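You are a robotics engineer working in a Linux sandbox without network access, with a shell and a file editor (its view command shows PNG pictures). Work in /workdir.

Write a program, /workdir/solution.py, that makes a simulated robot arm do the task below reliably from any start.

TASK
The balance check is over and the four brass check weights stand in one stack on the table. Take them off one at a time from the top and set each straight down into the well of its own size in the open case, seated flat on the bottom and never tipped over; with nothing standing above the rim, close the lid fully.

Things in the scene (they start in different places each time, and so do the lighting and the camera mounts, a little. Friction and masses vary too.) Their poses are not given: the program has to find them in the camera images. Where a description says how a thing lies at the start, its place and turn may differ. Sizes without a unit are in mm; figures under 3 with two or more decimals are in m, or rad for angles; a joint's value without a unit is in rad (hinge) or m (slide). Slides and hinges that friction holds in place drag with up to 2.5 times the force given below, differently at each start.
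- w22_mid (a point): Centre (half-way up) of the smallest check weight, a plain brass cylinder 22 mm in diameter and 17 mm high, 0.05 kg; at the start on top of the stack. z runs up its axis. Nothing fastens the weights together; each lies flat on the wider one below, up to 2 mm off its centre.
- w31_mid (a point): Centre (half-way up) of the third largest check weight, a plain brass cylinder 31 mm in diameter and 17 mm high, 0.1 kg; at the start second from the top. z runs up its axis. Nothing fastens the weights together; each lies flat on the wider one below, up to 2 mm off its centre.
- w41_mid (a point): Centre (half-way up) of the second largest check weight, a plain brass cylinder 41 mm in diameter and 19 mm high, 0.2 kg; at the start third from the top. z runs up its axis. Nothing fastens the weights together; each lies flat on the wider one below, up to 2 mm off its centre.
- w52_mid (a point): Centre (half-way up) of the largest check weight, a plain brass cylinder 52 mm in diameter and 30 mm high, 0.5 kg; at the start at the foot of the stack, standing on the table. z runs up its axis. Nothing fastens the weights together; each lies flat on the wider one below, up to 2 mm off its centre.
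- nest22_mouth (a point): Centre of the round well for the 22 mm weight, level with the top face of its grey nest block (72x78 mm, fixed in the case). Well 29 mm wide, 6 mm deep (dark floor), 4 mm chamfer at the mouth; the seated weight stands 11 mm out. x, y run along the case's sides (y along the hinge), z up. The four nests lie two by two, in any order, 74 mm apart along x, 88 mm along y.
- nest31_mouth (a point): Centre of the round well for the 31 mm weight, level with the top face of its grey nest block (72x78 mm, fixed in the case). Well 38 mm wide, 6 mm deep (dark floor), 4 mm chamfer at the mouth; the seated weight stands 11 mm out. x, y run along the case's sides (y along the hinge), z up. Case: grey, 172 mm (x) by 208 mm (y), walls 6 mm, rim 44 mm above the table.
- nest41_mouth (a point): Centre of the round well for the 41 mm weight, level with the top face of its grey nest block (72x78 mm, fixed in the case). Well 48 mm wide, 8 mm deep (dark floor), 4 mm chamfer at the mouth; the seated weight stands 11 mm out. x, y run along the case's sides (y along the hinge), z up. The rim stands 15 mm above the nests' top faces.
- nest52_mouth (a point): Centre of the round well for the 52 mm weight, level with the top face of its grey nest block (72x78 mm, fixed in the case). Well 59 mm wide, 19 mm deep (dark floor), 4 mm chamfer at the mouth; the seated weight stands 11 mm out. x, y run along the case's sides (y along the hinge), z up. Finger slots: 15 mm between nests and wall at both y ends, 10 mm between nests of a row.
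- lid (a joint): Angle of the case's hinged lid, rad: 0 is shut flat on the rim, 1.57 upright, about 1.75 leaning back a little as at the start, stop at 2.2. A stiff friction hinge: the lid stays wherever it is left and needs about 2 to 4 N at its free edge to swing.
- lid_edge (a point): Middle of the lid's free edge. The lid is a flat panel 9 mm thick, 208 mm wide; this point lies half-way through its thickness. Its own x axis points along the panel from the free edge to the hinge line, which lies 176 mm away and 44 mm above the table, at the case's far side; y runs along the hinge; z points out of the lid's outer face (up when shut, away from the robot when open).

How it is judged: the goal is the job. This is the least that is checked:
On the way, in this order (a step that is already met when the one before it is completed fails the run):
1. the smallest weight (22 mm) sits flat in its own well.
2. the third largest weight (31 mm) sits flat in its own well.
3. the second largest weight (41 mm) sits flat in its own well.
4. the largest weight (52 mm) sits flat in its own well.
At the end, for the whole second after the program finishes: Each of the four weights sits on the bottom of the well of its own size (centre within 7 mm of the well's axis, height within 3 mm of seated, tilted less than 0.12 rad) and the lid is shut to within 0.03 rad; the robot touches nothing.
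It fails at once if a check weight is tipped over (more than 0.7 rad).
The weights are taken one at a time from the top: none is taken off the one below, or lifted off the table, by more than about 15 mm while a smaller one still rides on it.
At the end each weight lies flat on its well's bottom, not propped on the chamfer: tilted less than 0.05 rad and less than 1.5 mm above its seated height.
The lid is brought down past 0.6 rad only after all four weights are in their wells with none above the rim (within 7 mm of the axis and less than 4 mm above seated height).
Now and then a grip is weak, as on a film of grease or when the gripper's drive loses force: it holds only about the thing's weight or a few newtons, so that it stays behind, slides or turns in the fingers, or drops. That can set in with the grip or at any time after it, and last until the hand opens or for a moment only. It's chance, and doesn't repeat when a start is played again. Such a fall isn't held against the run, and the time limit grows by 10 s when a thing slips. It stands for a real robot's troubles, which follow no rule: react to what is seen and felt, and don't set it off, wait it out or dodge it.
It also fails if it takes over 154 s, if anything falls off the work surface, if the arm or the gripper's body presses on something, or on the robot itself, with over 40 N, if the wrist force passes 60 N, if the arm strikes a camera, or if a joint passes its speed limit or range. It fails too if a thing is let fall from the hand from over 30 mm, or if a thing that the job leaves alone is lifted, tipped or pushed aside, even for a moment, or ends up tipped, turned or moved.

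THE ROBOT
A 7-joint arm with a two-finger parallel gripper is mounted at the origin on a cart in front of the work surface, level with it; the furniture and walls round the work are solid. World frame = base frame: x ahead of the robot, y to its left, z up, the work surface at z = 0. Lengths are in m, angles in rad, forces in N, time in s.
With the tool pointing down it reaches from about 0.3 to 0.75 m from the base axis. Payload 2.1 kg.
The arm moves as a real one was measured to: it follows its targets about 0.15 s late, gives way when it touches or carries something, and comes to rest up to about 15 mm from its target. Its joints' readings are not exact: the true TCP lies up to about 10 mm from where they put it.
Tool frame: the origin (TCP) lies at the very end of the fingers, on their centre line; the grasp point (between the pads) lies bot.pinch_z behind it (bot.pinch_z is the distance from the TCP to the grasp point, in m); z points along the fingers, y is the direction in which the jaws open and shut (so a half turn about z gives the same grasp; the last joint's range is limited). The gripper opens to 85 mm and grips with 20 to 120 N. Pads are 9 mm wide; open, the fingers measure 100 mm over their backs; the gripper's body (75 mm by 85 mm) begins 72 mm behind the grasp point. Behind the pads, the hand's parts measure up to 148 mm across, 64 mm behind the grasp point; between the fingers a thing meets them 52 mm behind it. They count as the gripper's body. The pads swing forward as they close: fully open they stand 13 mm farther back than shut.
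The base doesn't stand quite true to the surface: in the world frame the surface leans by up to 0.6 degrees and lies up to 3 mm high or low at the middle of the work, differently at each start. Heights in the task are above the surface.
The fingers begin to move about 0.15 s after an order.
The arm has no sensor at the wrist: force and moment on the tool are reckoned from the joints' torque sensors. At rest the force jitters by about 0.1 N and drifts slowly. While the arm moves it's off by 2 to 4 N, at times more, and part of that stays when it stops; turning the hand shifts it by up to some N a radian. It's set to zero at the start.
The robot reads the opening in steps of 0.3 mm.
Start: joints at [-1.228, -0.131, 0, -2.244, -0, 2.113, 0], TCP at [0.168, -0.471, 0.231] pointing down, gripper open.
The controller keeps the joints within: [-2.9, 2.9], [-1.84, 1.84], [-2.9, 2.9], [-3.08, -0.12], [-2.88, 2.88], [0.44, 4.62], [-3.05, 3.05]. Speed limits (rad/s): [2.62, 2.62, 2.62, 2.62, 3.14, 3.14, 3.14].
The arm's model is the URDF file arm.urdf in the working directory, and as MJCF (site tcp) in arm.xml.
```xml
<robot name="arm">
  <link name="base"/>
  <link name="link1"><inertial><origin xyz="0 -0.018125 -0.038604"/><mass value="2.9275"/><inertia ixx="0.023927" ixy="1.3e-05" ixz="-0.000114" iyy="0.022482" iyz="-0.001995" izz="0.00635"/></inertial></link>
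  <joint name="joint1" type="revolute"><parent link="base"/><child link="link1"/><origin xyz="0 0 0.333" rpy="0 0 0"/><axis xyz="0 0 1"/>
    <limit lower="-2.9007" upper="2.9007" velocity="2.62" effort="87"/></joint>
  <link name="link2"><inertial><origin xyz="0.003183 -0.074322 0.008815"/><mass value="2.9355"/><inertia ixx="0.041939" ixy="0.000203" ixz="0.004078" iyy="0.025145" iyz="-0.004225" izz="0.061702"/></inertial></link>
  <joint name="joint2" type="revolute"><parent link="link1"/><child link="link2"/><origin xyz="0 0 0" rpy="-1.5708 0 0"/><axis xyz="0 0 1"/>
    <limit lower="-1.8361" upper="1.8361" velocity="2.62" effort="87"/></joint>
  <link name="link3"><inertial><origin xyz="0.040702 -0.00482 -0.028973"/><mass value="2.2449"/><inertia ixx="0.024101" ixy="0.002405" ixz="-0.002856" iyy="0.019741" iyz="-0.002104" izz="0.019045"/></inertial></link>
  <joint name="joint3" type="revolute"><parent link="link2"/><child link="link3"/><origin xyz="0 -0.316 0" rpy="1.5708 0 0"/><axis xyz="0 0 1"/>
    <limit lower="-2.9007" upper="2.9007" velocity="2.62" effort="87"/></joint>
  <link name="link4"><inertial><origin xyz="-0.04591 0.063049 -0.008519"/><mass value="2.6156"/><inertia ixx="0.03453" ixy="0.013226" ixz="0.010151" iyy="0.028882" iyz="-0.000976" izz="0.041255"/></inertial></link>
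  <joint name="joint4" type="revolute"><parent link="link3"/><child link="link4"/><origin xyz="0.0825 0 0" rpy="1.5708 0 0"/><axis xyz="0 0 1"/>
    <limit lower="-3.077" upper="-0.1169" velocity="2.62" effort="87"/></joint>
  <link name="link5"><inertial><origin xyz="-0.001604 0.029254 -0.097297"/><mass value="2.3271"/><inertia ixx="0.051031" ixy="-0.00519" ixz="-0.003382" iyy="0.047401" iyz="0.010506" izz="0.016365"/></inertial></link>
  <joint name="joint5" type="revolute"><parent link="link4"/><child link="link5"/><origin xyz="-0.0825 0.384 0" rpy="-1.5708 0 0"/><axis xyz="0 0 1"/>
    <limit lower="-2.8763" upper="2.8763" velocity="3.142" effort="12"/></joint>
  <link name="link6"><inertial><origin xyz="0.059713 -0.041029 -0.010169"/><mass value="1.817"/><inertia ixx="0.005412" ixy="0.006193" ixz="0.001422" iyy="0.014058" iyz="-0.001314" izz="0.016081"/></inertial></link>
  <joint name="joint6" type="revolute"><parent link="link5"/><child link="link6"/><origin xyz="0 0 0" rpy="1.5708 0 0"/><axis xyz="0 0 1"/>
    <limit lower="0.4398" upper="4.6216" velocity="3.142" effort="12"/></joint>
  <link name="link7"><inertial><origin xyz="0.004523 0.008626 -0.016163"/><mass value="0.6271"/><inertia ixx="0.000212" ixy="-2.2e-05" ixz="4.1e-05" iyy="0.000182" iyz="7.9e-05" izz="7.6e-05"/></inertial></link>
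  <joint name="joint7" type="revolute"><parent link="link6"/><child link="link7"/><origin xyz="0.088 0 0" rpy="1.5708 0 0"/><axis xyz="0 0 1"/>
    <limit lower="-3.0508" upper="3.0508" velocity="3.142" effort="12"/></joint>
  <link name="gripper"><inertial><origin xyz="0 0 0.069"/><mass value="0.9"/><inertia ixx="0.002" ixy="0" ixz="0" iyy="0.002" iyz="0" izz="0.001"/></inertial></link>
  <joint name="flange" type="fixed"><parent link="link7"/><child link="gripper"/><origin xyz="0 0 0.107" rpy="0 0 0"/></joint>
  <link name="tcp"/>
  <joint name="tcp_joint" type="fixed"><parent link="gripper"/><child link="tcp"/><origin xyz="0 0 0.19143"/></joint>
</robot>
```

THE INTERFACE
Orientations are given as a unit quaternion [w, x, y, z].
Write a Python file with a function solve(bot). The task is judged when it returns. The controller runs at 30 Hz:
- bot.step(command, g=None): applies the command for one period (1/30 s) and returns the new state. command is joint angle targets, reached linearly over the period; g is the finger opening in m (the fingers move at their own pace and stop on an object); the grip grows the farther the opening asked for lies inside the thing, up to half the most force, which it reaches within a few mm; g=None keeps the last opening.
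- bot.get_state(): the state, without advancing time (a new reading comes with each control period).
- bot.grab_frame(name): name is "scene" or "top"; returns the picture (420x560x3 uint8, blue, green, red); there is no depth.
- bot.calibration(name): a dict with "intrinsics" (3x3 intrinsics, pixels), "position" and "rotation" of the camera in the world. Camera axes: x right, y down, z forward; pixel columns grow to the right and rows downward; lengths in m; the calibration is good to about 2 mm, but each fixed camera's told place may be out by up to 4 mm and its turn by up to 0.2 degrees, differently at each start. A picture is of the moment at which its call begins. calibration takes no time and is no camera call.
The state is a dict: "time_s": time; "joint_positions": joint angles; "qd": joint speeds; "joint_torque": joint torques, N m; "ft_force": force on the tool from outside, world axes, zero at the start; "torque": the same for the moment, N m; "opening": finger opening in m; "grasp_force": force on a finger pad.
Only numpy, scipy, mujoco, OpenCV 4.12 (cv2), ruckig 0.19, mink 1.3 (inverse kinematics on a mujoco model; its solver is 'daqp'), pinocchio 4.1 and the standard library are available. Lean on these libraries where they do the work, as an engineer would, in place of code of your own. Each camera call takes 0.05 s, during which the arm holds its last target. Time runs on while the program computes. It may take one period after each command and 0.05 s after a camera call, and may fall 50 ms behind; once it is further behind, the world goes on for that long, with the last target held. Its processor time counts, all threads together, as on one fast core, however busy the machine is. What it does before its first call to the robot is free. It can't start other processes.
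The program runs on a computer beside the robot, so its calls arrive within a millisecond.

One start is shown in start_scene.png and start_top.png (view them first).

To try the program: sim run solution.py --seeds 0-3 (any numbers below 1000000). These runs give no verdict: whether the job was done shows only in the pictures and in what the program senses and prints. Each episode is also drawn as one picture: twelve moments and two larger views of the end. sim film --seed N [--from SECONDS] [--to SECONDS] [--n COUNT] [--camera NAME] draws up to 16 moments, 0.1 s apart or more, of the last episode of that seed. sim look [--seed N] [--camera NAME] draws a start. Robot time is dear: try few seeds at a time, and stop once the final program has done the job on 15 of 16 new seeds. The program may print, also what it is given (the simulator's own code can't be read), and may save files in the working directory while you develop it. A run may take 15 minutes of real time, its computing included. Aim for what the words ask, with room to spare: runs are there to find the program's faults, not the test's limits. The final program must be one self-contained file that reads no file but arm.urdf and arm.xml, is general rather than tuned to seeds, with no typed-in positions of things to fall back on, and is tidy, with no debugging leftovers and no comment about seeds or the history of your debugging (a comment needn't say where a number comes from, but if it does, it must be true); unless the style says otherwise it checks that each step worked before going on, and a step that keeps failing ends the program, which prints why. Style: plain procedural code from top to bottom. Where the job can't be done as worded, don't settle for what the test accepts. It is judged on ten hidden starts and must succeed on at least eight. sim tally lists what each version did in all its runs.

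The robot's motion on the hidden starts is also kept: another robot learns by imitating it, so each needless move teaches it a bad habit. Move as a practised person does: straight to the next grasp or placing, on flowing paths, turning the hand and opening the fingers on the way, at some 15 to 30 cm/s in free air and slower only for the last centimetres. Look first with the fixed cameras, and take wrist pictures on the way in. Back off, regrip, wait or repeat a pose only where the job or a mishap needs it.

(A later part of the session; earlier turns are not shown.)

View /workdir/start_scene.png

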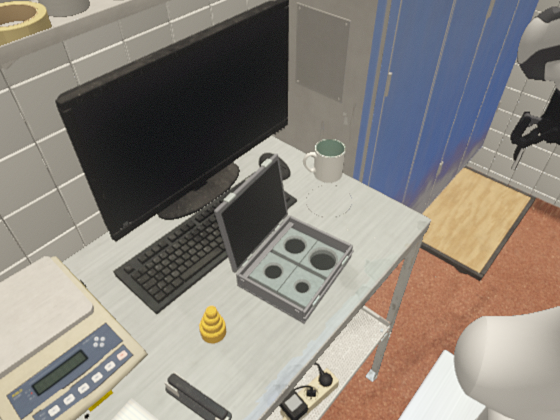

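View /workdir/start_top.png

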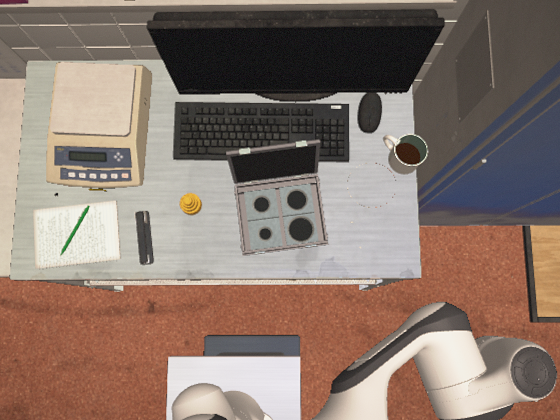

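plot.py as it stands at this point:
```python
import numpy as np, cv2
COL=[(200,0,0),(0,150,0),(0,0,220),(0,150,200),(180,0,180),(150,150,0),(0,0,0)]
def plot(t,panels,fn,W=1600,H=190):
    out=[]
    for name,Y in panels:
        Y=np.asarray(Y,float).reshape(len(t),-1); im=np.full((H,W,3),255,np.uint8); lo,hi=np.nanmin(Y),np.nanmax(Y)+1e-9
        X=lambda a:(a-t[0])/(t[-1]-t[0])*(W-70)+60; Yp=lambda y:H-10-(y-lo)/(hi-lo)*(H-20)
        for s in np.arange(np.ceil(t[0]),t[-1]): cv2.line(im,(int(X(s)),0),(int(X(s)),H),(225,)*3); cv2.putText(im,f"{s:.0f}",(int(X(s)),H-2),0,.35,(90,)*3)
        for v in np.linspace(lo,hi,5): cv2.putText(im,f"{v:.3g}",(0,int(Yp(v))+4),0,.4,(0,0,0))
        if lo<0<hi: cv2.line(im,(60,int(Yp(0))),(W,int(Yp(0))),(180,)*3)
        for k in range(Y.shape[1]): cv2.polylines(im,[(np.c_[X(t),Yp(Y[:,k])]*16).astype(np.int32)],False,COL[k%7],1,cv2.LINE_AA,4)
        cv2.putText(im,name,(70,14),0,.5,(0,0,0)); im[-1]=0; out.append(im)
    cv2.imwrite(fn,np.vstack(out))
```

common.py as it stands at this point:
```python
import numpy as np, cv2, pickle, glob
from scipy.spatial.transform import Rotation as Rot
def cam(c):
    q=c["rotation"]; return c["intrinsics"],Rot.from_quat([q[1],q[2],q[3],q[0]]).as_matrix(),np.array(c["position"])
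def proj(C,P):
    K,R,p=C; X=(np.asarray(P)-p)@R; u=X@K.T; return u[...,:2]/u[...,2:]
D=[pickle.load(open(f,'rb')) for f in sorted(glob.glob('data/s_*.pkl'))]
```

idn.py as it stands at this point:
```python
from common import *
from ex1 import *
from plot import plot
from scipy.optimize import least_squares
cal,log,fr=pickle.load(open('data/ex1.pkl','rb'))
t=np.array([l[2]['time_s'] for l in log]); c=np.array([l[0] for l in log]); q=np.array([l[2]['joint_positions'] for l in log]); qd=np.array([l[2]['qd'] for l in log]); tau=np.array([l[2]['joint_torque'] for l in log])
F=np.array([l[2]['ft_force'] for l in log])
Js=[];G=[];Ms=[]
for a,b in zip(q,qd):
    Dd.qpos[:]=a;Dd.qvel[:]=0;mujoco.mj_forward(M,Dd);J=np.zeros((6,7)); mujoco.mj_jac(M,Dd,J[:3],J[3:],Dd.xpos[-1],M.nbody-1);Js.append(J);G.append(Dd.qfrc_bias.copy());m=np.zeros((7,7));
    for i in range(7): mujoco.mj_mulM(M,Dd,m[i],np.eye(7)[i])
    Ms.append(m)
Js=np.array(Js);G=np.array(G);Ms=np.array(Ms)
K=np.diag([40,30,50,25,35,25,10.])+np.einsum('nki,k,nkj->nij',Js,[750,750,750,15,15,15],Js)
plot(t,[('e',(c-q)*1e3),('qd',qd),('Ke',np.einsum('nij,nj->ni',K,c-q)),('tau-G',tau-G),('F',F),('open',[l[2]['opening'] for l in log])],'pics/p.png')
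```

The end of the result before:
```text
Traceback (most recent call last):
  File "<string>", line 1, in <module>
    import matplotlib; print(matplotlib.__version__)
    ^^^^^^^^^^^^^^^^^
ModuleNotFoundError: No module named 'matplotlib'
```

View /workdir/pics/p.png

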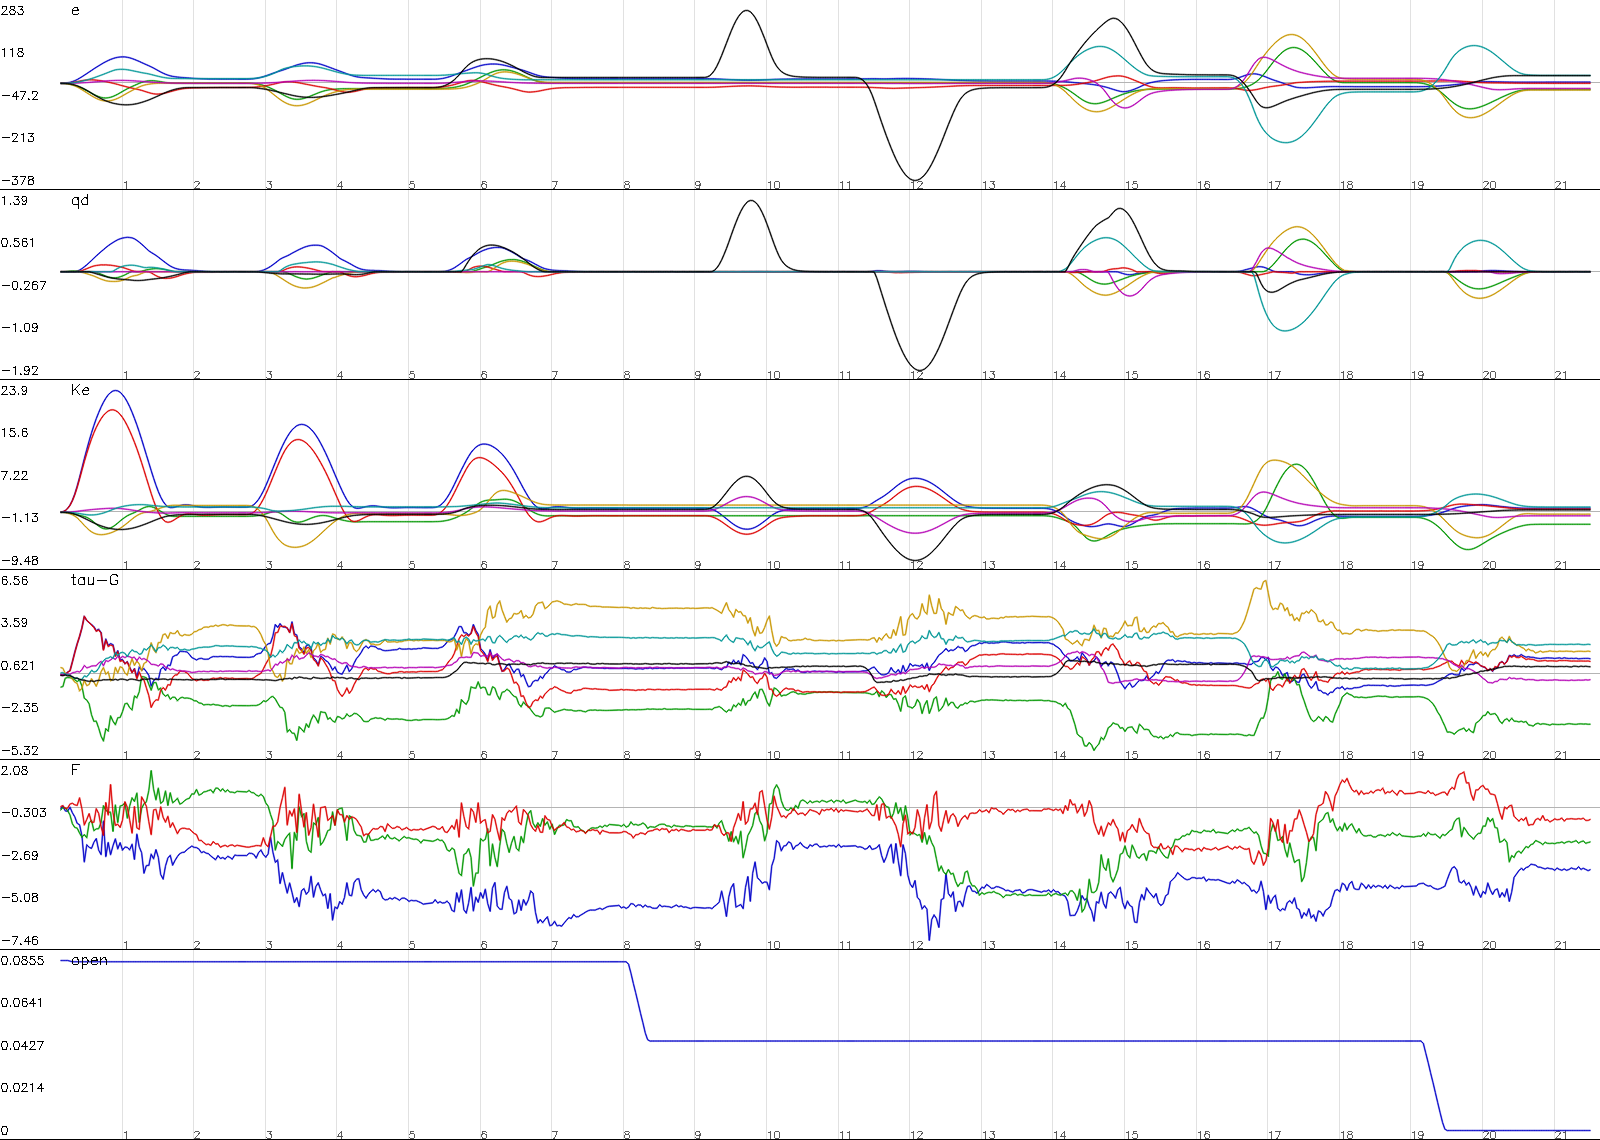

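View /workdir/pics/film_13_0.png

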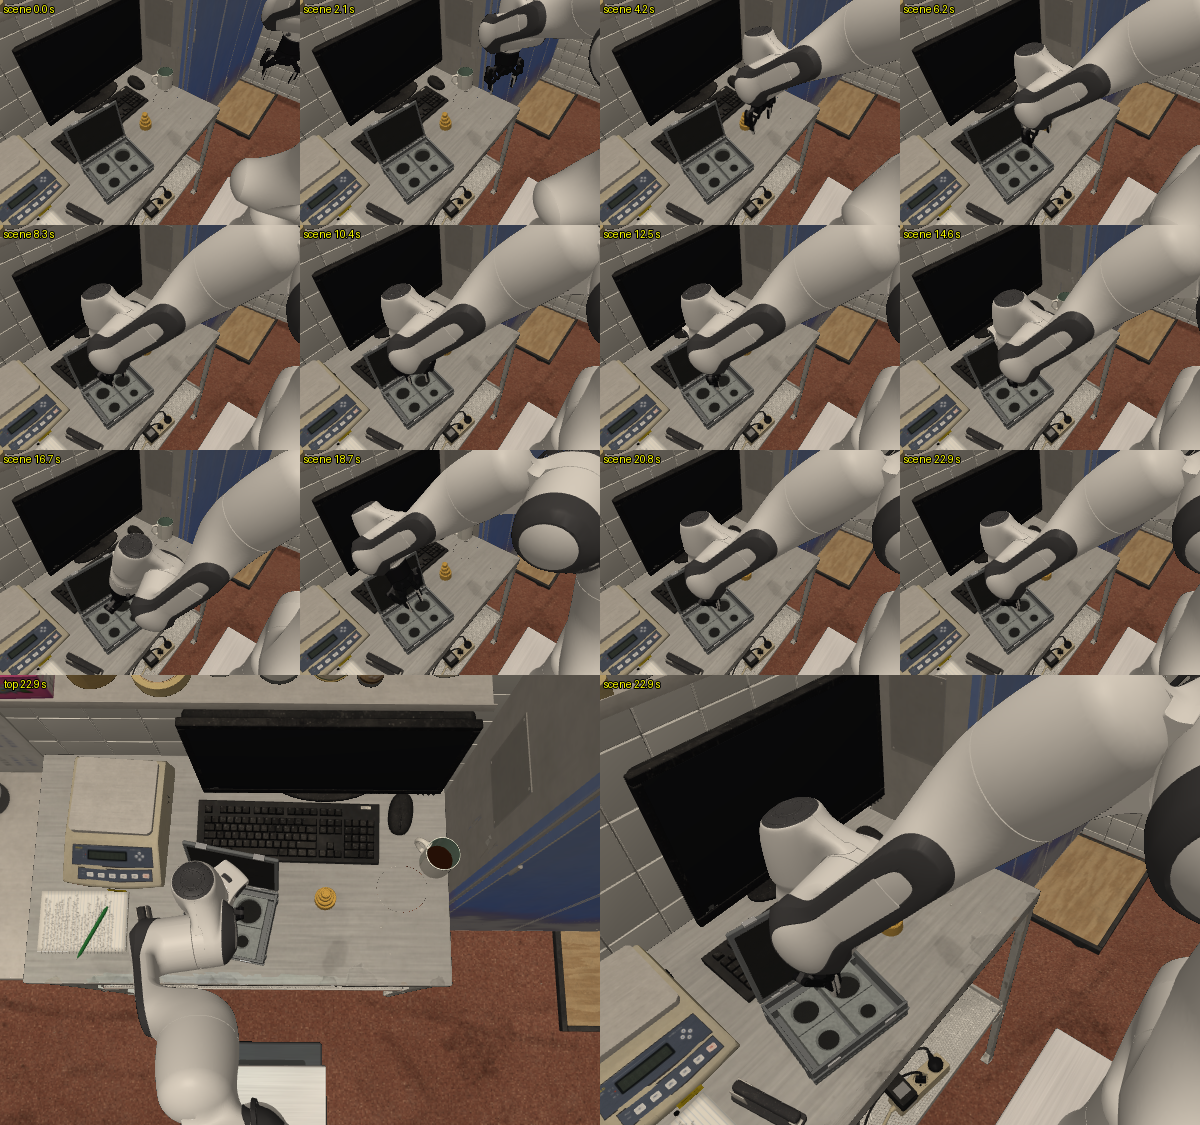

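```bash
cd /workdir; cat >> idn.py <<'E'
# equation-error fit
ok=np.r_[False,np.abs(np.diff(t)[:-1]-1/30)<1e-3,False]&np.r_[False,np.abs(np.diff(t)[1:]-1/30)<1e-3,False]
qdd=np.gradient(qd,t,axis=0)
C=[]
for a,b,g in zip(q,qd,G):
    Dd.qpos[:]=a;Dd.qvel[:]=b;mujoco.mj_forward(M,Dd);C.append(Dd.qfrc_bias-g)
C=np.array(C)
Jt=[]
for a in q:
    fk(a);J=np.zeros((6,7)); mujoco.mj_jacSite(M,Dd,J[:3],J[3:],0);Jt.append(J)
Jt=np.array(Jt)
for nm,JJ in (('flange',Js),('tcp',Jt)):
  def res(x):
    Kq,Dq,kx,dx,f,b,dl=x[:7],x[7:14],x[14:16],x[16:18],x[18:25],x[25:32],x[32]
    cd=np.array([np.interp(t-dl,t,c[:,j]) for j in range(7)]).T
    K=np.diag(Kq)+np.einsum('nki,k,nkj->nij',JJ,np.repeat(kx,3),JJ); Dm=np.diag(Dq)+np.einsum('nki,k,nkj->nij',JJ,np.repeat(dx,3),JJ)
    r=np.einsum('nij,nj->ni',K,cd-q)-np.einsum('nij,nj->ni',Dm,qd)-f*np.sign(qd)-b-np.einsum('nij,nj->ni',Ms,qdd)
    return r[(np.abs(qd)>.02)&ok[:,None]]
  x0=np.r_[40,30,50,25,35,25,10,4,6,5,5,3,2,1,750,15,37,2,[.5]*7,[0]*7,.03]
  for w in (.3,30):
    s=least_squares(lambda x:np.r_[res(x),w*(x[:7]/x0[:7]-1)*10],x0); np.set_printoptions(precision=3,suppress=True,linewidth=150)
    x=s.x;print(nm,res(x).std(),x[:7],x[7:14],x[14:18],x[18:25],x[25:32],x[32],sep='\n  ')
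print(np.abs(np.gradient(q,t,axis=0)-qd).mean(), q[200:210])
E
python idn.py
```

```text
flange
  0.0778479186898803
  [38.586 27.887 48.149 22.592 33.841 25.817  9.153]
  [4.391 6.727 3.832 4.699 3.122 2.095 0.958]
  [724.891  12.915  37.246   1.664]
  [0.88  1.037 0.732 0.895 0.751 0.929 0.442]
  [-0.005 -1.401  0.095  0.417  0.084  0.079  0.035]
  0.0688268871098178
flange
  0.08089345430867127
  [40. 30. 50. 25. 35. 25. 10.]
  [4.53  7.038 4.072 5.044 3.196 1.952 1.025]
  [727.734  13.344  35.976   1.716]
  [0.897 1.068 0.753 0.927 0.774 0.912 0.47 ]
  [-0.003 -1.436  0.095  0.402  0.085  0.083  0.036]
  0.07019192830526338
tcp
  0.227626375533528
  [36.241 26.155 37.616 11.774  9.369  6.378  2.969]
  [ 7.845  5.915 -0.206  2.812  1.915  1.19   0.581]
  [137.967  -0.8    22.798  -0.065]
  [0.493 0.573 0.519 0.248 0.231 0.358 0.066]
  [ 0.166 -0.404 -0.211  0.062 -0.029 -0.014  0.006]
  -0.06556197245622734
tcp
  0.3093125982008712
  [39.999 30.003 49.997 24.997 34.997 24.997  9.999]
  [6.377 5.789 1.202 4.24  5.487 3.642 1.432]
  [277.016   1.     28.386   0.5  ]
  [0.57  0.621 0.648 0.591 0.794 1.101 0.271]
  [ 0.182 -0.708 -0.18   0.2   -0.019 -0.048  0.013]
  0.007043626618180942
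0.0007590686672329639 [[ 0.144 -0.053  0.023 -2.445  0.     2.377  0.146]
 [ 0.145 -0.053  0.021 -2.445  0.     2.377  0.146]
 [ 0.146 -0.053  0.02  -2.445  0.     2.377  0.146]
 [ 0.146 -0.053  0.019 -2.445  0.     2.377  0.146]
 [ 0.147 -0.053  0.018 -2.445  0.     2.377  0.146]
 [ 0.148 -0.053  0.018 -2.445  0.     2.377  0.146]
 [ 0.148 -0.053  0.017 -2.445  0.     2.377  0.146]
 [ 0.149 -0.053  0.017 -2.445  0.     2.377  0.146]
 [ 0.149 -0.053  0.017 -2.445  0.     2.377  0.146]
 [ 0.15  -0.053  0.017 -2.445  0.     2.377  0.146]]
```

```bash
cd /workdir; cat > motion.py <<'E'
import cv2
import mink
import mujoco
import numpy as np
import ruckig
from scipy.optimize import least_squares
from scipy.spatial.transform import Rotation
from types import SimpleNamespace

DT = 1 / 30
MODEL = mujoco.MjModel.from_xml_path("arm.xml")
DATA = mujoco.MjData(MODEL)
UP = np.array([0.0, 0.0, 1.0])
JOINT_STIFFNESS = np.diag([40.0, 30, 50, 25, 35, 25, 10])
JOINT_DAMPING = np.diag([4.5, 7, 4.1, 5, 3.2, 2, 1])
FLANGE_STIFFNESS = np.diag([730.0] * 3 + [13.5] * 3)
FLANGE_DAMPING = np.diag([36.0] * 3 + [1.7] * 3)
JOINT_FRICTION = np.array([0.9, 1.05, 0.75, 0.92, 0.77, 0.9, 0.46])
DELAY = 0.103
P=SimpleNamespace(ki=3.,kp=4.,v0=.012,fr=.9,pp=.3)

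def tool_pose(q):
    DATA.qpos[:] = q
    mujoco.mj_kinematics(MODEL, DATA)
    return DATA.site_xpos[0].copy(), DATA.site_xmat[0].reshape(3, 3).copy()

def tool_rotation(pose):
    return Rotation.from_rotvec([pose[3], pose[4], 0]).as_matrix() @ Rotation.from_euler("xz", [np.pi, pose[5]]).as_matrix()

def start_arm(bot):
    state = bot.get_state()
    q = np.array(state["joint_positions"])
    p, R = tool_pose(q)
    pose = np.r_[p, 0, 0, np.arctan2(R[1, 0], R[0, 0])]
    config = mink.Configuration(MODEL, q)
    posture = mink.PostureTask(MODEL, cost=[0, 0, 0.02, 0, 0, 0, 0])
    posture.set_target(q)
    return SimpleNamespace(bot=bot, state=state, config=config, posture=posture, task=mink.FrameTask("tcp", "site", 1.0, 1.0),
        limits=[mink.ConfigurationLimit(MODEL)], goal=pose, strokes=[], plan=[(state["time_s"], q)], speed=np.zeros(7), trim=np.zeros(7), load=0.0, opening=0.085, log=[], integrate=True)

def planned_pose(arm, t):
    pose = arm.goal.copy()
    for start, profile, shift in arm.strokes:
        pose -= shift * (1 - profile.at_time(np.clip(t - start, 0, profile.duration))[0][0])
    return pose

def solve_ik(arm, pose):
    arm.task.set_target(mink.SE3.from_rotation_and_translation(mink.SO3.from_matrix(tool_rotation(pose)), pose[:3]))
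    for _ in range(2):
        arm.config.integrate_inplace(mink.solve_ik(arm.config, [arm.task, arm.posture], DT, "daqp", 1e-6, limits=arm.limits), DT)
    return arm.config.q

def tick(arm):
    now = arm.state["time_s"]
    arm.strokes = [s for s in arm.strokes if now < s[0] + s[1].duration + DT]
    before, q, after = (solve_ik(arm, planned_pose(arm, now + k * DT)) for k in (0, 1, 2))
    speed, accel = (after - before) / (2 * DT), (after - 2 * q + before) / DT**2
    arm.plan = arm.plan[-8:] + [(now + DELAY, q)]
    times, joints = zip(*arm.plan)
    error = np.array([np.interp(now, times, j) for j in np.transpose(joints)]) - arm.state["joint_positions"]
    DATA.qpos[:], DATA.qvel[:], DATA.qacc[:] = q, 0, 0
    mujoco.mj_forward(MODEL, DATA)
    J = np.zeros((6, 7))
    mujoco.mj_jacBody(MODEL, DATA, J[:3], J[3:], MODEL.nbody - 1)
    K = JOINT_STIFFNESS + J.T @ FLANGE_STIFFNESS @ J
    D = JOINT_DAMPING + J.T @ FLANGE_DAMPING @ J
    inertial = np.zeros(7)
    mujoco.mj_mulM(MODEL, DATA, inertial, accel)
    if arm.integrate: arm.trim = np.clip(arm.trim + P.ki * DT * K @ error, -4, 4)
    torque = inertial + D @ speed + P.fr*JOINT_FRICTION * np.tanh((speed + P.kp * error) / P.v0) + arm.trim + arm.load * J[2]
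    c=q + P.pp*error+np.linalg.solve(K, torque)
    arm.state = arm.bot.step(c, arm.opening)
    arm.log.append((now,q,c,error,arm.state,arm.trim))

def begin_stroke(arm, pose, speed):
    shift = np.asarray(pose, float) - arm.goal
    length = max(np.linalg.norm(shift[:3]), 0.2 * np.linalg.norm(shift[3:]), 1e-4)
    request, profile = ruckig.InputParameter(1), ruckig.Trajectory(1)
    request.current_position, request.target_position = [0.0], [1.0]
    request.max_velocity, request.max_acceleration, request.max_jerk = [speed / length], [0.8 / length], [4.0 / length]
    ruckig.Ruckig(1).calculate(request, profile)
    arm.strokes.append((arm.state["time_s"], profile, shift))
    arm.goal = arm.goal + shift
    return arm.state["time_s"] + profile.duration

def move(arm, pose, speed=0.25, blend=0.0):
    end = begin_stroke(arm, pose, speed)
    while arm.state["time_s"] < end - blend:
        tick(arm)

def hold(arm, s):
    for _ in range(round(s/DT)): tick(arm)
E
cat > loc.py <<'E'
import motion, time
from motion import *
from plot import plot
class Fake:
    def __init__(s,seed):
        r=np.random.default_rng(seed)
        s.m=mujoco.MjModel.from_xml_path("arm.xml"); s.m.opt.gravity[:]=0; s.m.opt.timestep=1/600; s.m.opt.noslip_iterations=3
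        s.m.dof_frictionloss[:]=JOINT_FRICTION*r.uniform(.8,1.2,7); s.m.dof_solimp[:,:2]=.999
        s.d=mujoco.MjData(s.m); s.d.qpos[:]=[-1.228,-.131,0,-2.244,0,2.113,0]; s.h=[s.d.qpos.copy()]*43; s.b=np.array([0,1.4,-.1,-.4,-.08,-.08,-.03])*.7
    def get_state(s): return dict(time_s=s.d.time,joint_positions=s.d.qpos.copy())
    def step(s,c,g):
        a=s.h[-1]
        for i in range(20):
            s.h.append(a+(c-a)*(i+1)/20); mujoco.mj_step1(s.m,s.d); J=np.zeros((6,7)); mujoco.mj_jacBody(s.m,s.d,J[:3],J[3:],s.m.nbody-1)
            s.d.qfrc_applied[:]=(JOINT_STIFFNESS+J.T@FLANGE_STIFFNESS@J)@(s.h[-43]-s.d.qpos)-(JOINT_DAMPING+J.T@FLANGE_DAMPING@J)@s.d.qvel+s.b+s.d.qfrc_bias; mujoco.mj_step2(s.m,s.d)
        return s.get_state()
def script(a):
    ends=[]
    def mv(*p,v=.25,b=0): move(a,[*p[:3],0,0,p[3]],v,b)
    mv(.48,-.1,.12,.2,b=.3)
    for z,w in((.074,(.45,.1)),(.057,(.52,.15)),(.04,(.52,.05))):
        mv(.48,-.1,z,.2,v=.06); hold(a,.2); ends.append(len(a.log)-1); hold(a,.4); mv(.48,-.1,.09,.2,b=.25); mv(*w,.09,.2,b=.25); mv(*w,.05,.2,v=.1,b=.15); mv(*w,.035,.2,v=.025); ends.append(len(a.log)-1); hold(a,.5); mv(*w,.1,.2,b=.25); mv(.48,-.1,.1,.2,b=.25)
    return ends
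def errs(a):
    E=[]
    for l,pr in zip(a.log[1:],a.log):
        q=pr[4]['joint_positions']; p,R=tool_pose(q); p2,R2=tool_pose(q+l[3]); E.append(np.r_[p-p2,Rotation.from_matrix(R@R2.T).as_rotvec()]*1e3)
    return np.array(E)
if __name__=="__main__":
  import itertools
  for ki,kp,v0,fr,pp in [(3,4,.012,.9,.3),(1.5,4,.012,.9,.3),(1.5,4,.012,.9,0),(1.5,2,.012,.9,0),(1.5,2,.006,.9,0),(1.5,4,.02,.9,0),(1.5,2,.012,1,0),(1.5,2,.012,.75,0),(2.5,2,.012,.8,0),(1,2,.012,.9,.2),(1.5,1,.012,.9,0),(1.5,4,.012,.75,0)]:
    P.ki,P.kp,P.v0,P.fr,P.pp=ki,kp,v0,fr,pp; A=[];B=[]
    for s in range(3):
        a=start_arm(Fake(s)); e=script(a); E=errs(a); A.append(E[30:]);B.append(E[np.array(e)-1])
    A=np.vstack(A);B=np.vstack(B); print(ki,kp,v0,fr,pp,np.sqrt((A**2).mean(0)).round(1),np.abs(A).max(0).round(1),np.sqrt((B**2).mean(0)).round(1))
E
time python loc.py
```

```text
3 4 0.012 0.9 0.3 [0.6 0.4 0.5 0.5 2.4 2.1] [ 2.5  2.3  3.4  2.6  9.3 11.5] [0.2 0.1 0.2 0.1 0.6 0.7]
1.5 4 0.012 0.9 0.3 [0.6 0.3 0.4 0.6 2.6 2.8] [ 2.4  1.7  2.5  2.3  8.3 10.3] [0.2 0.2 0.2 0.3 1.4 1.7]
1.5 4 0.012 0.9 0 [0.8 0.5 0.5 0.7 3.2 3.2] [ 2.5  2.2  2.3  2.7  9.6 11.9] [0.3 0.3 0.2 0.3 1.5 1.4]
1.5 2 0.012 0.9 0 [0.8 0.5 0.5 0.7 3.4 3.6] [ 2.7  2.3  2.3  2.7 10.  14.1] [0.4 0.3 0.2 0.3 1.6 1.8]
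1.5 2 0.006 0.9 0 [0.8 0.4 0.4 0.6 3.1 3. ] [ 2.6  1.9  2.2  2.6  9.4 11.7] [0.3 0.3 0.1 0.3 1.4 1.3]
1.5 4 0.02 0.9 0 [0.8 0.6 0.5 0.7 3.5 3.8] [ 2.6  2.4  2.5  2.8 10.  13.5] [0.4 0.4 0.2 0.4 1.7 2. ]
1.5 2 0.012 1 0 [0.6 0.3 0.3 0.4 1.9 2.4] [ 1.9  1.4  1.6  1.7  6.4 11. ] [0.4 0.2 0.1 0.2 0.9 1.3]
1.5 2 0.012 0.75 0 [1.2 0.8 0.8 1.2 5.7 5.4] [ 4.2  3.1  3.5  4.2 15.  18. ] [0.3 0.4 0.2 0.6 2.7 2.3]
2.5 2 0.012 0.8 0 [1.  0.6 0.7 0.9 4.5 2.9] [ 3.5  2.9  3.3  3.6 13.3 14.9] [0.4 0.2 0.2 0.2 0.8 0.6]
1 2 0.012 0.9 0.2 [0.7 0.4 0.4 0.7 2.9 3.6] [ 2.6  1.6  2.3  3.   8.3 10.6] [0.3 0.3 0.2 0.4 1.9 2.8]
1.5 1 0.012 0.9 0 [0.8 0.5 0.5 0.7 3.4 3.8] [ 2.8  2.3  2.3  2.6 10.1 16.3] [0.4 0.3 0.2 0.4 1.7 2. ]
1.5 4 0.012 0.75 0 [1.2 0.8 0.8 1.1 5.5 4.8] [ 4.   3.   3.6  4.  14.3 16.1] [0.3 0.4 0.2 0.5 2.3 1.7]

real	0m24.453s
user	0m24.977s
sys	0m0.072s
```

```bash
cd /workdir; sed -i 's/P=SimpleNamespace.*/P=SimpleNamespace(ki=2.,kp=3.,v0=.012,fr=.95,pp=.2)/' motion.py; cat > vis.py <<'E'
from motion import *
import itertools
DIAMETER = np.array([0.022, 0.031, 0.041, 0.052])
HEIGHT = np.array([0.017, 0.017, 0.019, 0.030])
WELL_DIAMETER = np.array([0.029, 0.038, 0.048, 0.059])
WELL_DEPTH = np.array([0.006, 0.006, 0.008, 0.019])
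NEST_TOP=.029; CHAMFER=.004
NEST_PITCH=np.array([.074,.088])
STACK_BASE=np.array([.066,.049,.030,0])
ANGLES = np.linspace(0, 2 * np.pi, 32, endpoint=False)
CIRCLE = np.c_[np.cos(ANGLES), np.sin(ANGLES), 0 * ANGLES]

def make_camera(told):
    return SimpleNamespace(K=np.array(told["intrinsics"]), p=np.array(told["position"]), R=Rotation.from_quat(np.roll(told["rotation"], -1)).as_matrix())
def project(cam, points):
    u = (points - cam.p) @ cam.R @ cam.K.T
    return u[..., :2] / u[..., 2:]
def on_plane(cam, pixel, z):
    ray = cam.R @ np.linalg.solve(cam.K, np.r_[pixel, 1.0])
    return cam.p + ray * (z - cam.p[2]) / ray[2]
def sample(image, pixels):
    pixels = np.asarray(pixels, np.float32)
    return cv2.remap(image, pixels[..., 0], pixels[..., 1], cv2.INTER_LINEAR, borderMode=cv2.BORDER_REPLICATE)
def grey(image):
    return cv2.cvtColor(image, cv2.COLOR_BGR2GRAY).astype(np.float32)

def dark_disc(image, cam, centre, radius):
    """Sub-pixel centre of the dark disc expected at `centre`."""
    middle = project(cam, centre)
    spokes = project(cam, centre + radius * CIRCLE) - middle
    steps = np.linspace(0.3, 1.6, 40)
    for _ in range(2):
        v = sample(image, middle + spokes[:, None] * steps[:, None])
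        level = np.median(v[:, 0]) + 0.35 * (np.median(v[:, -8]) - np.median(v[:, 0]))
        k = np.maximum(np.argmax(v > level, axis=1), 1); n=np.arange(len(v))
        reach = steps[k - 1] + (steps[1] - steps[0]) * (level - v[n, k - 1]) / (v[n, k] - v[n, k - 1]+1e-6)
        m = cv2.moments((middle + spokes * reach[:, None]).astype(np.float32))
        middle = np.array([m["m10"], m["m01"]]) / m["m00"]
    return middle

def find_wells(image, cam):
    g = grey(image); discs = []
    for level in (60, 80, 100):
        count, _, stats, middles = cv2.connectedComponentsWithStats((g < level).astype(np.uint8), connectivity=4)
        discs=[]
        for (x, y, w, h, area), middle in zip(stats, middles):
            if 60 < area < 650 and abs(w - h) <= 3 and 0.68 < area / (w * h) < 0.9:
                p = on_plane(cam, middle, NEST_TOP)
                discs.append((2 * np.sqrt(area / np.pi) * (cam.R[:, 2] @ (p - cam.p)) / cam.K[0, 0], p[:2]))
        for four in itertools.combinations(sorted(discs, key=lambda d: d[0]), 4):
            sizes, xy = map(np.array, zip(*four))
            centre = xy.mean(axis=0)
            corners = np.sign(xy - centre) * NEST_PITCH / 2
            a, b = corners @ [1, 1j], (xy - centre) @ [1, 1j]
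            yaw = np.angle(np.vdot(a, b))
            if np.abs(a * np.exp(1j * yaw) - b).max() < 0.005 and np.abs(sizes - WELL_DIAMETER).max() < 0.007:
                return centre, yaw, corners

def brassiness(image):
    b, g, r = cv2.split(image.astype(np.float32))
    return np.clip(np.minimum(r, 1.25*g) - b,0,None)
def brass_mask(image):
    return cv2.inRange(cv2.cvtColor(image, cv2.COLOR_BGR2HSV), (14, 130, 70), (32, 255, 255))
def brass_blobs(image):
    contours,_=cv2.findContours(brass_mask(image), cv2.RETR_EXTERNAL, cv2.CHAIN_APPROX_NONE)
    return [c[:,0].astype(float) for c in contours if cv2.contourArea(c)>25]
def refine_outline(image, contour):
    smooth = (np.roll(contour, 1, 0) + contour + np.roll(contour, -1, 0)) / 3
    tangent = np.roll(smooth, -1, 0) - np.roll(smooth, 1, 0)
    normal = tangent[:, ::-1] * [-1, 1] / (np.linalg.norm(tangent, axis=1, keepdims=True)+1e-9)
    steps = np.linspace(-2, 3, 21)
    v = sample(brassiness(image), smooth[:, None] + normal[:, None] * steps[:, None])
    inside, outside = v[:, :4].mean(1), v[:, -2:].mean(1)
    cover = np.clip((v - outside[:, None]) / np.maximum(inside - outside, 1)[:, None], 0, 1)
    return (smooth + normal * (steps[0] + np.trapezoid(cover, steps))[:, None])[inside-outside>30]
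def outline_distance(cam, pixels, bases, weights=range(4)):
    """Signed distance in pixels from the outline of the upright weights."""
    rims = np.array([b + np.r_[CIRCLE * DIAMETER[i] / 2, CIRCLE * DIAMETER[i] / 2 + UP * HEIGHT[i]] for i, b in zip(weights, bases)])
    support = (project(cam, rims) @ CIRCLE[:, :2].T).max(axis=1)
    return (pixels @ CIRCLE[:, :2].T - support[:, None]).max(axis=2).min(axis=0)
def find_stack(images,cams):
    best=None
    for a in brass_blobs(images['top']):
        p=on_plane(cams['top'],a.mean(0),.025)
        if not 200<cv2.contourArea(a.astype(np.float32))<600: continue
        for b in brass_blobs(images['scene']):
            d=np.linalg.norm(project(cams['scene'],p+.01*UP)-b.mean(0))
            if d<15 and (best is None or d<best[0]): best=(d,p,a,b)
    return best[1][:2],{'top':refine_outline(images['top'],best[2]),'scene':refine_outline(images['scene'],best[3])}
def rot2(a): return np.array([[np.cos(a),-np.sin(a)],[np.sin(a),np.cos(a)]])
WELL_SEEN=NEST_TOP-(CHAMFER+WELL_DEPTH)/2
if __name__=="__main__":
    from common import D
    np.set_printoptions(precision=1,suppress=True,linewidth=170); T=[]
    for d in D:
        cams={c:make_camera(d[c+'_cal']) for c in('top','scene')}; ims={c:d[c][0] for c in cams}
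        c0,yaw,corners=find_wells(ims['top'],cams['top']); W=np.c_[c0+corners@rot2(yaw).T,WELL_SEEN]
        P={}
        for c in cams:
            P[c]=np.array([on_plane(cams[c],dark_disc(grey(ims[c]),cams[c],W[i],WELL_DIAMETER[i]/2),W[i,2])[:2] for i in range(4)])
        s,out=find_stack(ims,cams); S={}
        for c in cams:
            f=lambda x:np.r_[outline_distance(cams[c],out[c],np.c_[x[:8].reshape(4,2),STACK_BASE])-x[8],np.diff(x[:8].reshape(4,2),axis=0).ravel()/.001*.3]
            r=least_squares(f,np.r_[np.tile(s,4),0],x_scale=[1e-3]*8+[1]); S[c]=r.x[:8].reshape(4,2); S[c+'e']=(r.fun.std()*10,r.x[8]*10)
            if c=='scene':
                u=project(cams[c],np.r_[s,.04]).round().astype(int); im=cv2.resize(ims[c][u[1]-30:u[1]+30,u[0]-30:u[0]+30],None,fx=6,fy=6,interpolation=cv2.INTER_NEAREST)
                for p in out[c]: cv2.circle(im,((p-u+30.5)*6).astype(int),1,(0,0,255),-1)
                T.append(im)
        print(c0*1e3,round(yaw,2),s*1e3,'| wells',((P['scene']-P['top'])*1e3).ravel(),'| base',(S['scene']-S['top'])[3]*1e3,((S['scene'][:3]-S['scene'][1:])*1e3).ravel(),np.array(S['scenee']+S['tope']))
    cv2.imwrite('pics/a.png',np.vstack([np.hstack(T[i:i+4]) for i in (0,4,8)]))
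E
python vis.py
```

View /workdir/pics/a.png

```text
[471.6  92.2] -0.18 [ 482.1 -148.2] | wells [1.2 2.8 1.1 2.6 1.  2.6 0.6 2.3] | base [0.9 2. ] [ 0.1  1.6 -1.1  0.3 -1.6  0.9] [ 2.  -6.4  2.1 -5.8]
[ 465.7 -207.1] -0.09 [517.7 -24.2] | wells [ 2.2 -0.8  1.8 -1.   2.6 -0.9  3.1 -4.5] | base [ 1.1 -1.2] [-1.1  0.1 -2.3 -0.5 -1.9 -1. ] [ 2.2 -7.2  1.8 -5.6]
[498.8  61.2] 0.11 [ 504.9 -275.5] | wells [ 2.7 -1.5  2.6 -1.4  2.8 -1.7  3.8 -2.8] | base [ 10.7 -16.3] [-2.9  3.5 -1.5  3.  -2.2  3.5] [  7.6 -13.4   2.3  -6.3]
[ 468.1 -263.2] 0.12 [544.3 -40.6] | wells [-5.7  2.9 -6.   3.3 -5.7  2.2 -5.9  1.1] | base [-7.4  2.1] [-0.8 -0.4  1.8  0.8 -0.2  0.3] [ 2.1 -6.9  2.3 -5.9]
[476.8 -56.2] -0.17 [ 518.9 -269.9] | wells [-6.4  5.6 -6.2  4.9 -6.   5.5 -6.3  4.7] | base [-7.6  8. ] [-0.2 -0.1 -0.6  0.4 -0.9 -0.5] [ 2.  -6.8  2.5 -5.3]
[ 476.6 -248. ] 0.03 [491.1 -76.8] | wells [1.8 3.9 1.5 4.7 2.1 3.6 1.3 3.4] | base [1.1 3.7] [-1.1  0.3 -0.8 -0.5  0.5  1.3] [ 2.5 -7.1  2.3 -6. ]
[478.4  23.1] -0.05 [ 458.9 -142.6] | wells [6.5 0.6 6.2 0.7 6.3 0.9 6.9 0.2] | base [12.2 -9.7] [-2.6  3.3 -2.2  3.  -5.4  3.6] [  9.5 -13.5   1.3  -3.8]
[ 462.3 -172.7] -0.11 [519.2  46. ] | wells [-0.8  0.5 -0.7 -0.1 -1.4  0.2 -1.5 -0.6] | base [ 0.3 -1.5] [-1.1 -0.8 -0.3 -0.4  0.3  0.2] [ 2.8 -5.7  2.6 -5.7]
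[483.7  75. ] -0.2 [ 543.6 -157.5] | wells [-6.1 -2.5 -5.9 -2.7 -5.6 -2.8 -5.7 -2.7] | base [-6.8 -1.2] [-0.6 -0.1  1.3  0.5 -0.9 -0.3] [ 9.7 -8.1  2.2 -5.2]
[504.9  69.6] -0.14 [ 477.9 -198.9] | wells [ 1.3 -1.4  1.  -1.2  1.4 -1.1  1.  -1.6] | base [ 0.1 -1.6] [ 0.5 -0.5 -1.2 -0.2 -1.4  1.1] [ 2.3 -5.1  1.  -3.9]
[501.8  70.9] -0.17 [ 542.6 -228.3] | wells [ 2.1 -5.3  1.6 -4.4  1.9 -5.9  1.6 -6. ] | base [ 2.6 -7.2] [ 1.8 -0.2  0.8 -1.5  1.4  0. ] [ 2.9 -5.3  2.4 -5.2]
[ 487.3 -268.6] 0.19 [565.5 -32.7] | wells [ 3.9 -1.6  4.2 -2.3  4.1 -2.3  3.5 -2.5] | base [ 2.5 -2.6] [ 0.2  1.2 -0.7 -0.9 -0.7  1.4] [ 2.1 -7.4  2.3 -6.1]
```

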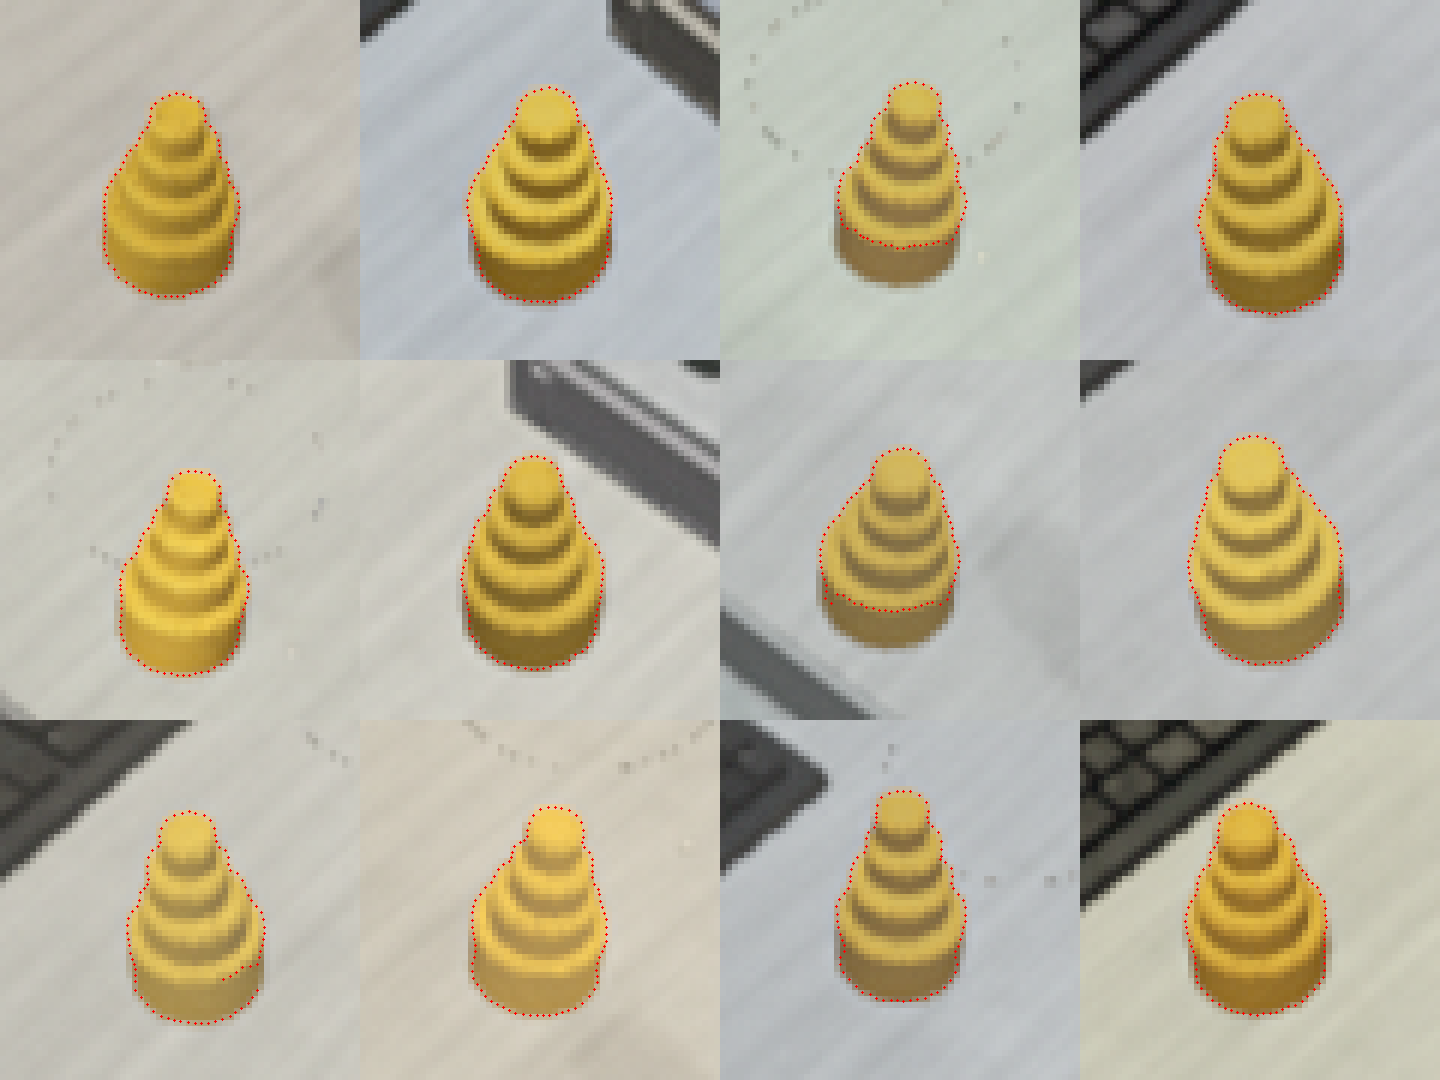

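```bash
cd /workdir; python - <<'E'
s=open('vis.py').read()
s=s.replace("(14, 130, 70), (32, 255, 255)","(14, 85, 60), (32, 255, 255)")
s=s.replace('''def grey(image):
    return cv2.cvtColor(image, cv2.COLOR_BGR2GRAY).astype(np.float32)''','''import os
GAMMA=((np.arange(256)/255)**float(os.environ.get('G',2.2))).astype(np.float32)
def linear(image): return cv2.LUT(image,GAMMA)
def grey(image):
    return cv2.cvtColor(linear(image), cv2.COLOR_BGR2GRAY)''')
s=s.replace("g = grey(image); discs","g = cv2.cvtColor(image, cv2.COLOR_BGR2GRAY); discs")
s=s.replace("for _ in range(2):\n        v = sample","for _ in range(4):\n        v = sample")
s=s.replace('''    v = sample(brassiness(image), smooth[:, None] + normal[:, None] * steps[:, None])
    inside, outside = v[:, :4].mean(1), v[:, -2:].mean(1)
    cover = np.clip((v - outside[:, None]) / np.maximum(inside - outside, 1)[:, None], 0, 1)
    return (smooth + normal * (steps[0] + np.trapezoid(cover, steps))[:, None])[inside-outside>30]''','''    v = sample(linear(image), smooth[:, None] + normal[:, None] * steps[:, None])
    v = v - v[:, -2:].mean(1,keepdims=True)
    v=v*eval(os.environ.get('W','[1,1,1]'))
    inside = v[:, :4].mean(1)
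    cover = np.clip(np.einsum("nkc,nc->nk", v, inside) / (inside**2+1e-9).sum(1)[:, None], 0, 1)
    return (smooth + normal * (steps[0] + np.trapezoid(cover, steps))[:, None])''')
open('vis.py','w').write(s)
E
G=1 python vis.py | cut -d'|' -f2-; echo; W='[1,.3,.3]' python vis.py | cut -d'|' -f2-
```

```text
 wells [1.2 2.8 1.1 2.6 1.  2.6 0.6 2.3] | base [1.8 2.1] [ 0.4  0.9 -1.5  0.7 -1.4  1.3] [ 1.6 -5.6  1.1 -2.7]
 wells [ 2.2 -0.8  1.8 -1.1  2.6 -0.9  3.1 -4.4] | base [ 1.8 -0.3] [-0.7 -0.6 -2.3 -0.5 -2.2 -0.7] [ 1.9 -5.9  0.9 -3.2]
 wells [ 2.7 -1.5  2.6 -1.4  2.8 -1.7  3.8 -2.9] | base [ 2.4 -2.5] [ 0.8 -1.1  0.7  0.3 -1.1  0.1] [ 2.2 -5.1  1.1 -1.9]
 wells [-5.7  2.9 -6.   3.3 -5.7  2.2 -5.9  1.2] | base [-6.5  3. ] [ 0.3 -1.1  1.1  1.1 -0.3  0.5] [ 1.9 -6.   1.1 -2.3]
 wells [-6.4  5.6 -6.2  4.9 -6.   5.5 -6.2  4.7] | base [-6.9  7.9] [-0.3 -0.1 -0.4 -0.6 -1.   0.3] [ 1.8 -6.5  1.2 -2.3]
 wells [1.8 3.9 1.5 4.7 2.1 3.6 1.3 3.4] | base [1.8 4.4] [-0.7 -0.5 -0.5 -0.  -0.3  1.6] [ 1.9 -5.9  1.1 -2.3]
 wells [6.5 0.6 6.2 0.7 6.3 0.9 6.9 0.2] | base [6.3 0.9] [-0.4  0.7 -2.2  0.9 -2.5  0.4] [ 2.3 -5.2  1.1 -1.5]
 wells [-0.8  0.4 -0.7 -0.1 -1.4  0.2 -1.5 -0.5] | base [ 0.8 -0.7] [-0.6 -1.1 -0.1 -0.3 -0.3  0.6] [ 1.4 -4.3  1.1 -3.3]
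 wells [-6.1 -2.5 -5.9 -2.7 -5.6 -2.8 -5.7 -2.7] | base [-7.  -1.5] [ 0.4 -1.2  1.   1.1 -1.1  1.4] [ 2.  -4.8  1.2 -2.6]
 wells [ 1.3 -1.4  1.  -1.2  1.4 -1.1  1.  -1.6] | base [ 0.7 -1.5] [ 0.8 -1.  -1.4  0.2 -1.6  1.1] [ 1.7 -4.8  0.9 -2.3]
 wells [ 2.1 -5.3  1.6 -4.4  1.8 -5.9  1.6 -6. ] | base [ 3.4 -7.1] [ 2.5 -1.2  1.  -1.6  0.6  0.9] [ 2.2 -4.2  2.2 -1.5]
 wells [ 3.9 -1.6  4.2 -2.3  4.1 -2.3  3.5 -2.5] | base [ 3.7 -2.1] [ 2.6  0.3 -0.7 -0.5 -1.1  1.5] [ 3.  -6.3  0.8 -2.1]

 wells [1.2 2.6 1.  2.2 1.  2.3 1.2 1.9] | base [1.7 2.1] [ 0.3  1.1 -1.4  0.6 -1.4  1.2] [ 1.5 -3.9  1.  -1.5]
 wells [ 2.4 -0.8  2.1 -1.1  2.8 -1.1  3.7 -4.8] | base [ 1.9 -0.2] [-0.9 -0.2 -2.3 -0.7 -2.2 -0.8] [ 1.6 -4.2  1.  -2. ]
 wells [ 2.9 -1.6  2.8 -1.6  3.  -1.9  4.8 -4.3] | base [ 2.4 -2.7] [ 0.4 -0.6  0.9  0.1 -1.   0.1] [ 1.5 -3.4  1.  -0.9]
 wells [-5.5  2.7 -5.9  3.1 -5.5  2.1 -4.3 -0.8] | base [-6.4  2.9] [-0.4 -0.7  1.5  0.7 -0.1  0.5] [ 1.5 -4.2  1.1 -1.1]
 wells [-6.3  5.4 -6.1  4.6 -5.8  5.1 -5.1  3.9] | base [-6.9  7.8] [-0.4  0.1 -0.4 -0.1 -0.9 -0.1] [ 1.4 -4.7  1.2 -1.1]
 wells [2.  3.7 1.6 4.6 2.2 3.5 3.1 0.7] | base [1.7 4.3] [-0.8 -0.2 -0.5 -0.2 -0.3  1.6] [ 1.6 -4.   1.  -1.2]
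 wells [ 6.7  0.5  6.3  0.5  6.5  0.7  8.5 -1.3] | base [6.2 0.8] [-0.4  1.  -2.2  0.7 -2.5  0.5] [ 2.  -3.6  1.1 -0.7]
 wells [-0.5  0.3 -0.6 -0.1 -1.1 -0.   0.2 -2.6] | base [ 1.  -0.6] [-0.7 -1.  -0.1 -0.3 -0.3  0.5] [ 1.3 -3.   1.  -1.3]
 wells [-5.9 -2.6 -5.8 -2.8 -5.6 -3.  -4.3 -3.9] | base [-6.8 -1.5] [ 0.1 -0.8  1.2  0.9 -1.1  1.4] [ 1.6 -3.5  1.1 -1.2]
 wells [ 1.4 -1.4  1.1 -1.3  1.5 -1.1  1.4 -2.1] | base [ 0.7 -1.6] [ 0.6 -0.8 -1.4  0.2 -1.6  1.2] [ 1.5 -3.5  1.  -1.2]
 wells [ 2.3 -5.5  1.7 -4.5  2.1 -6.1  2.9 -7.3] | base [ 3.5 -7.2] [ 2.2 -0.7  1.  -1.5  0.8  0.5] [ 1.7 -2.6  2.3 -0.2]
 wells [ 4.  -1.6  4.3 -2.4  4.2 -2.4  5.5 -5.2] | base [ 3.7 -2.2] [ 1.2  0.8 -0.8 -0.4 -1.2  1.6] [ 2.4 -4.5  0.8 -1.1]
```

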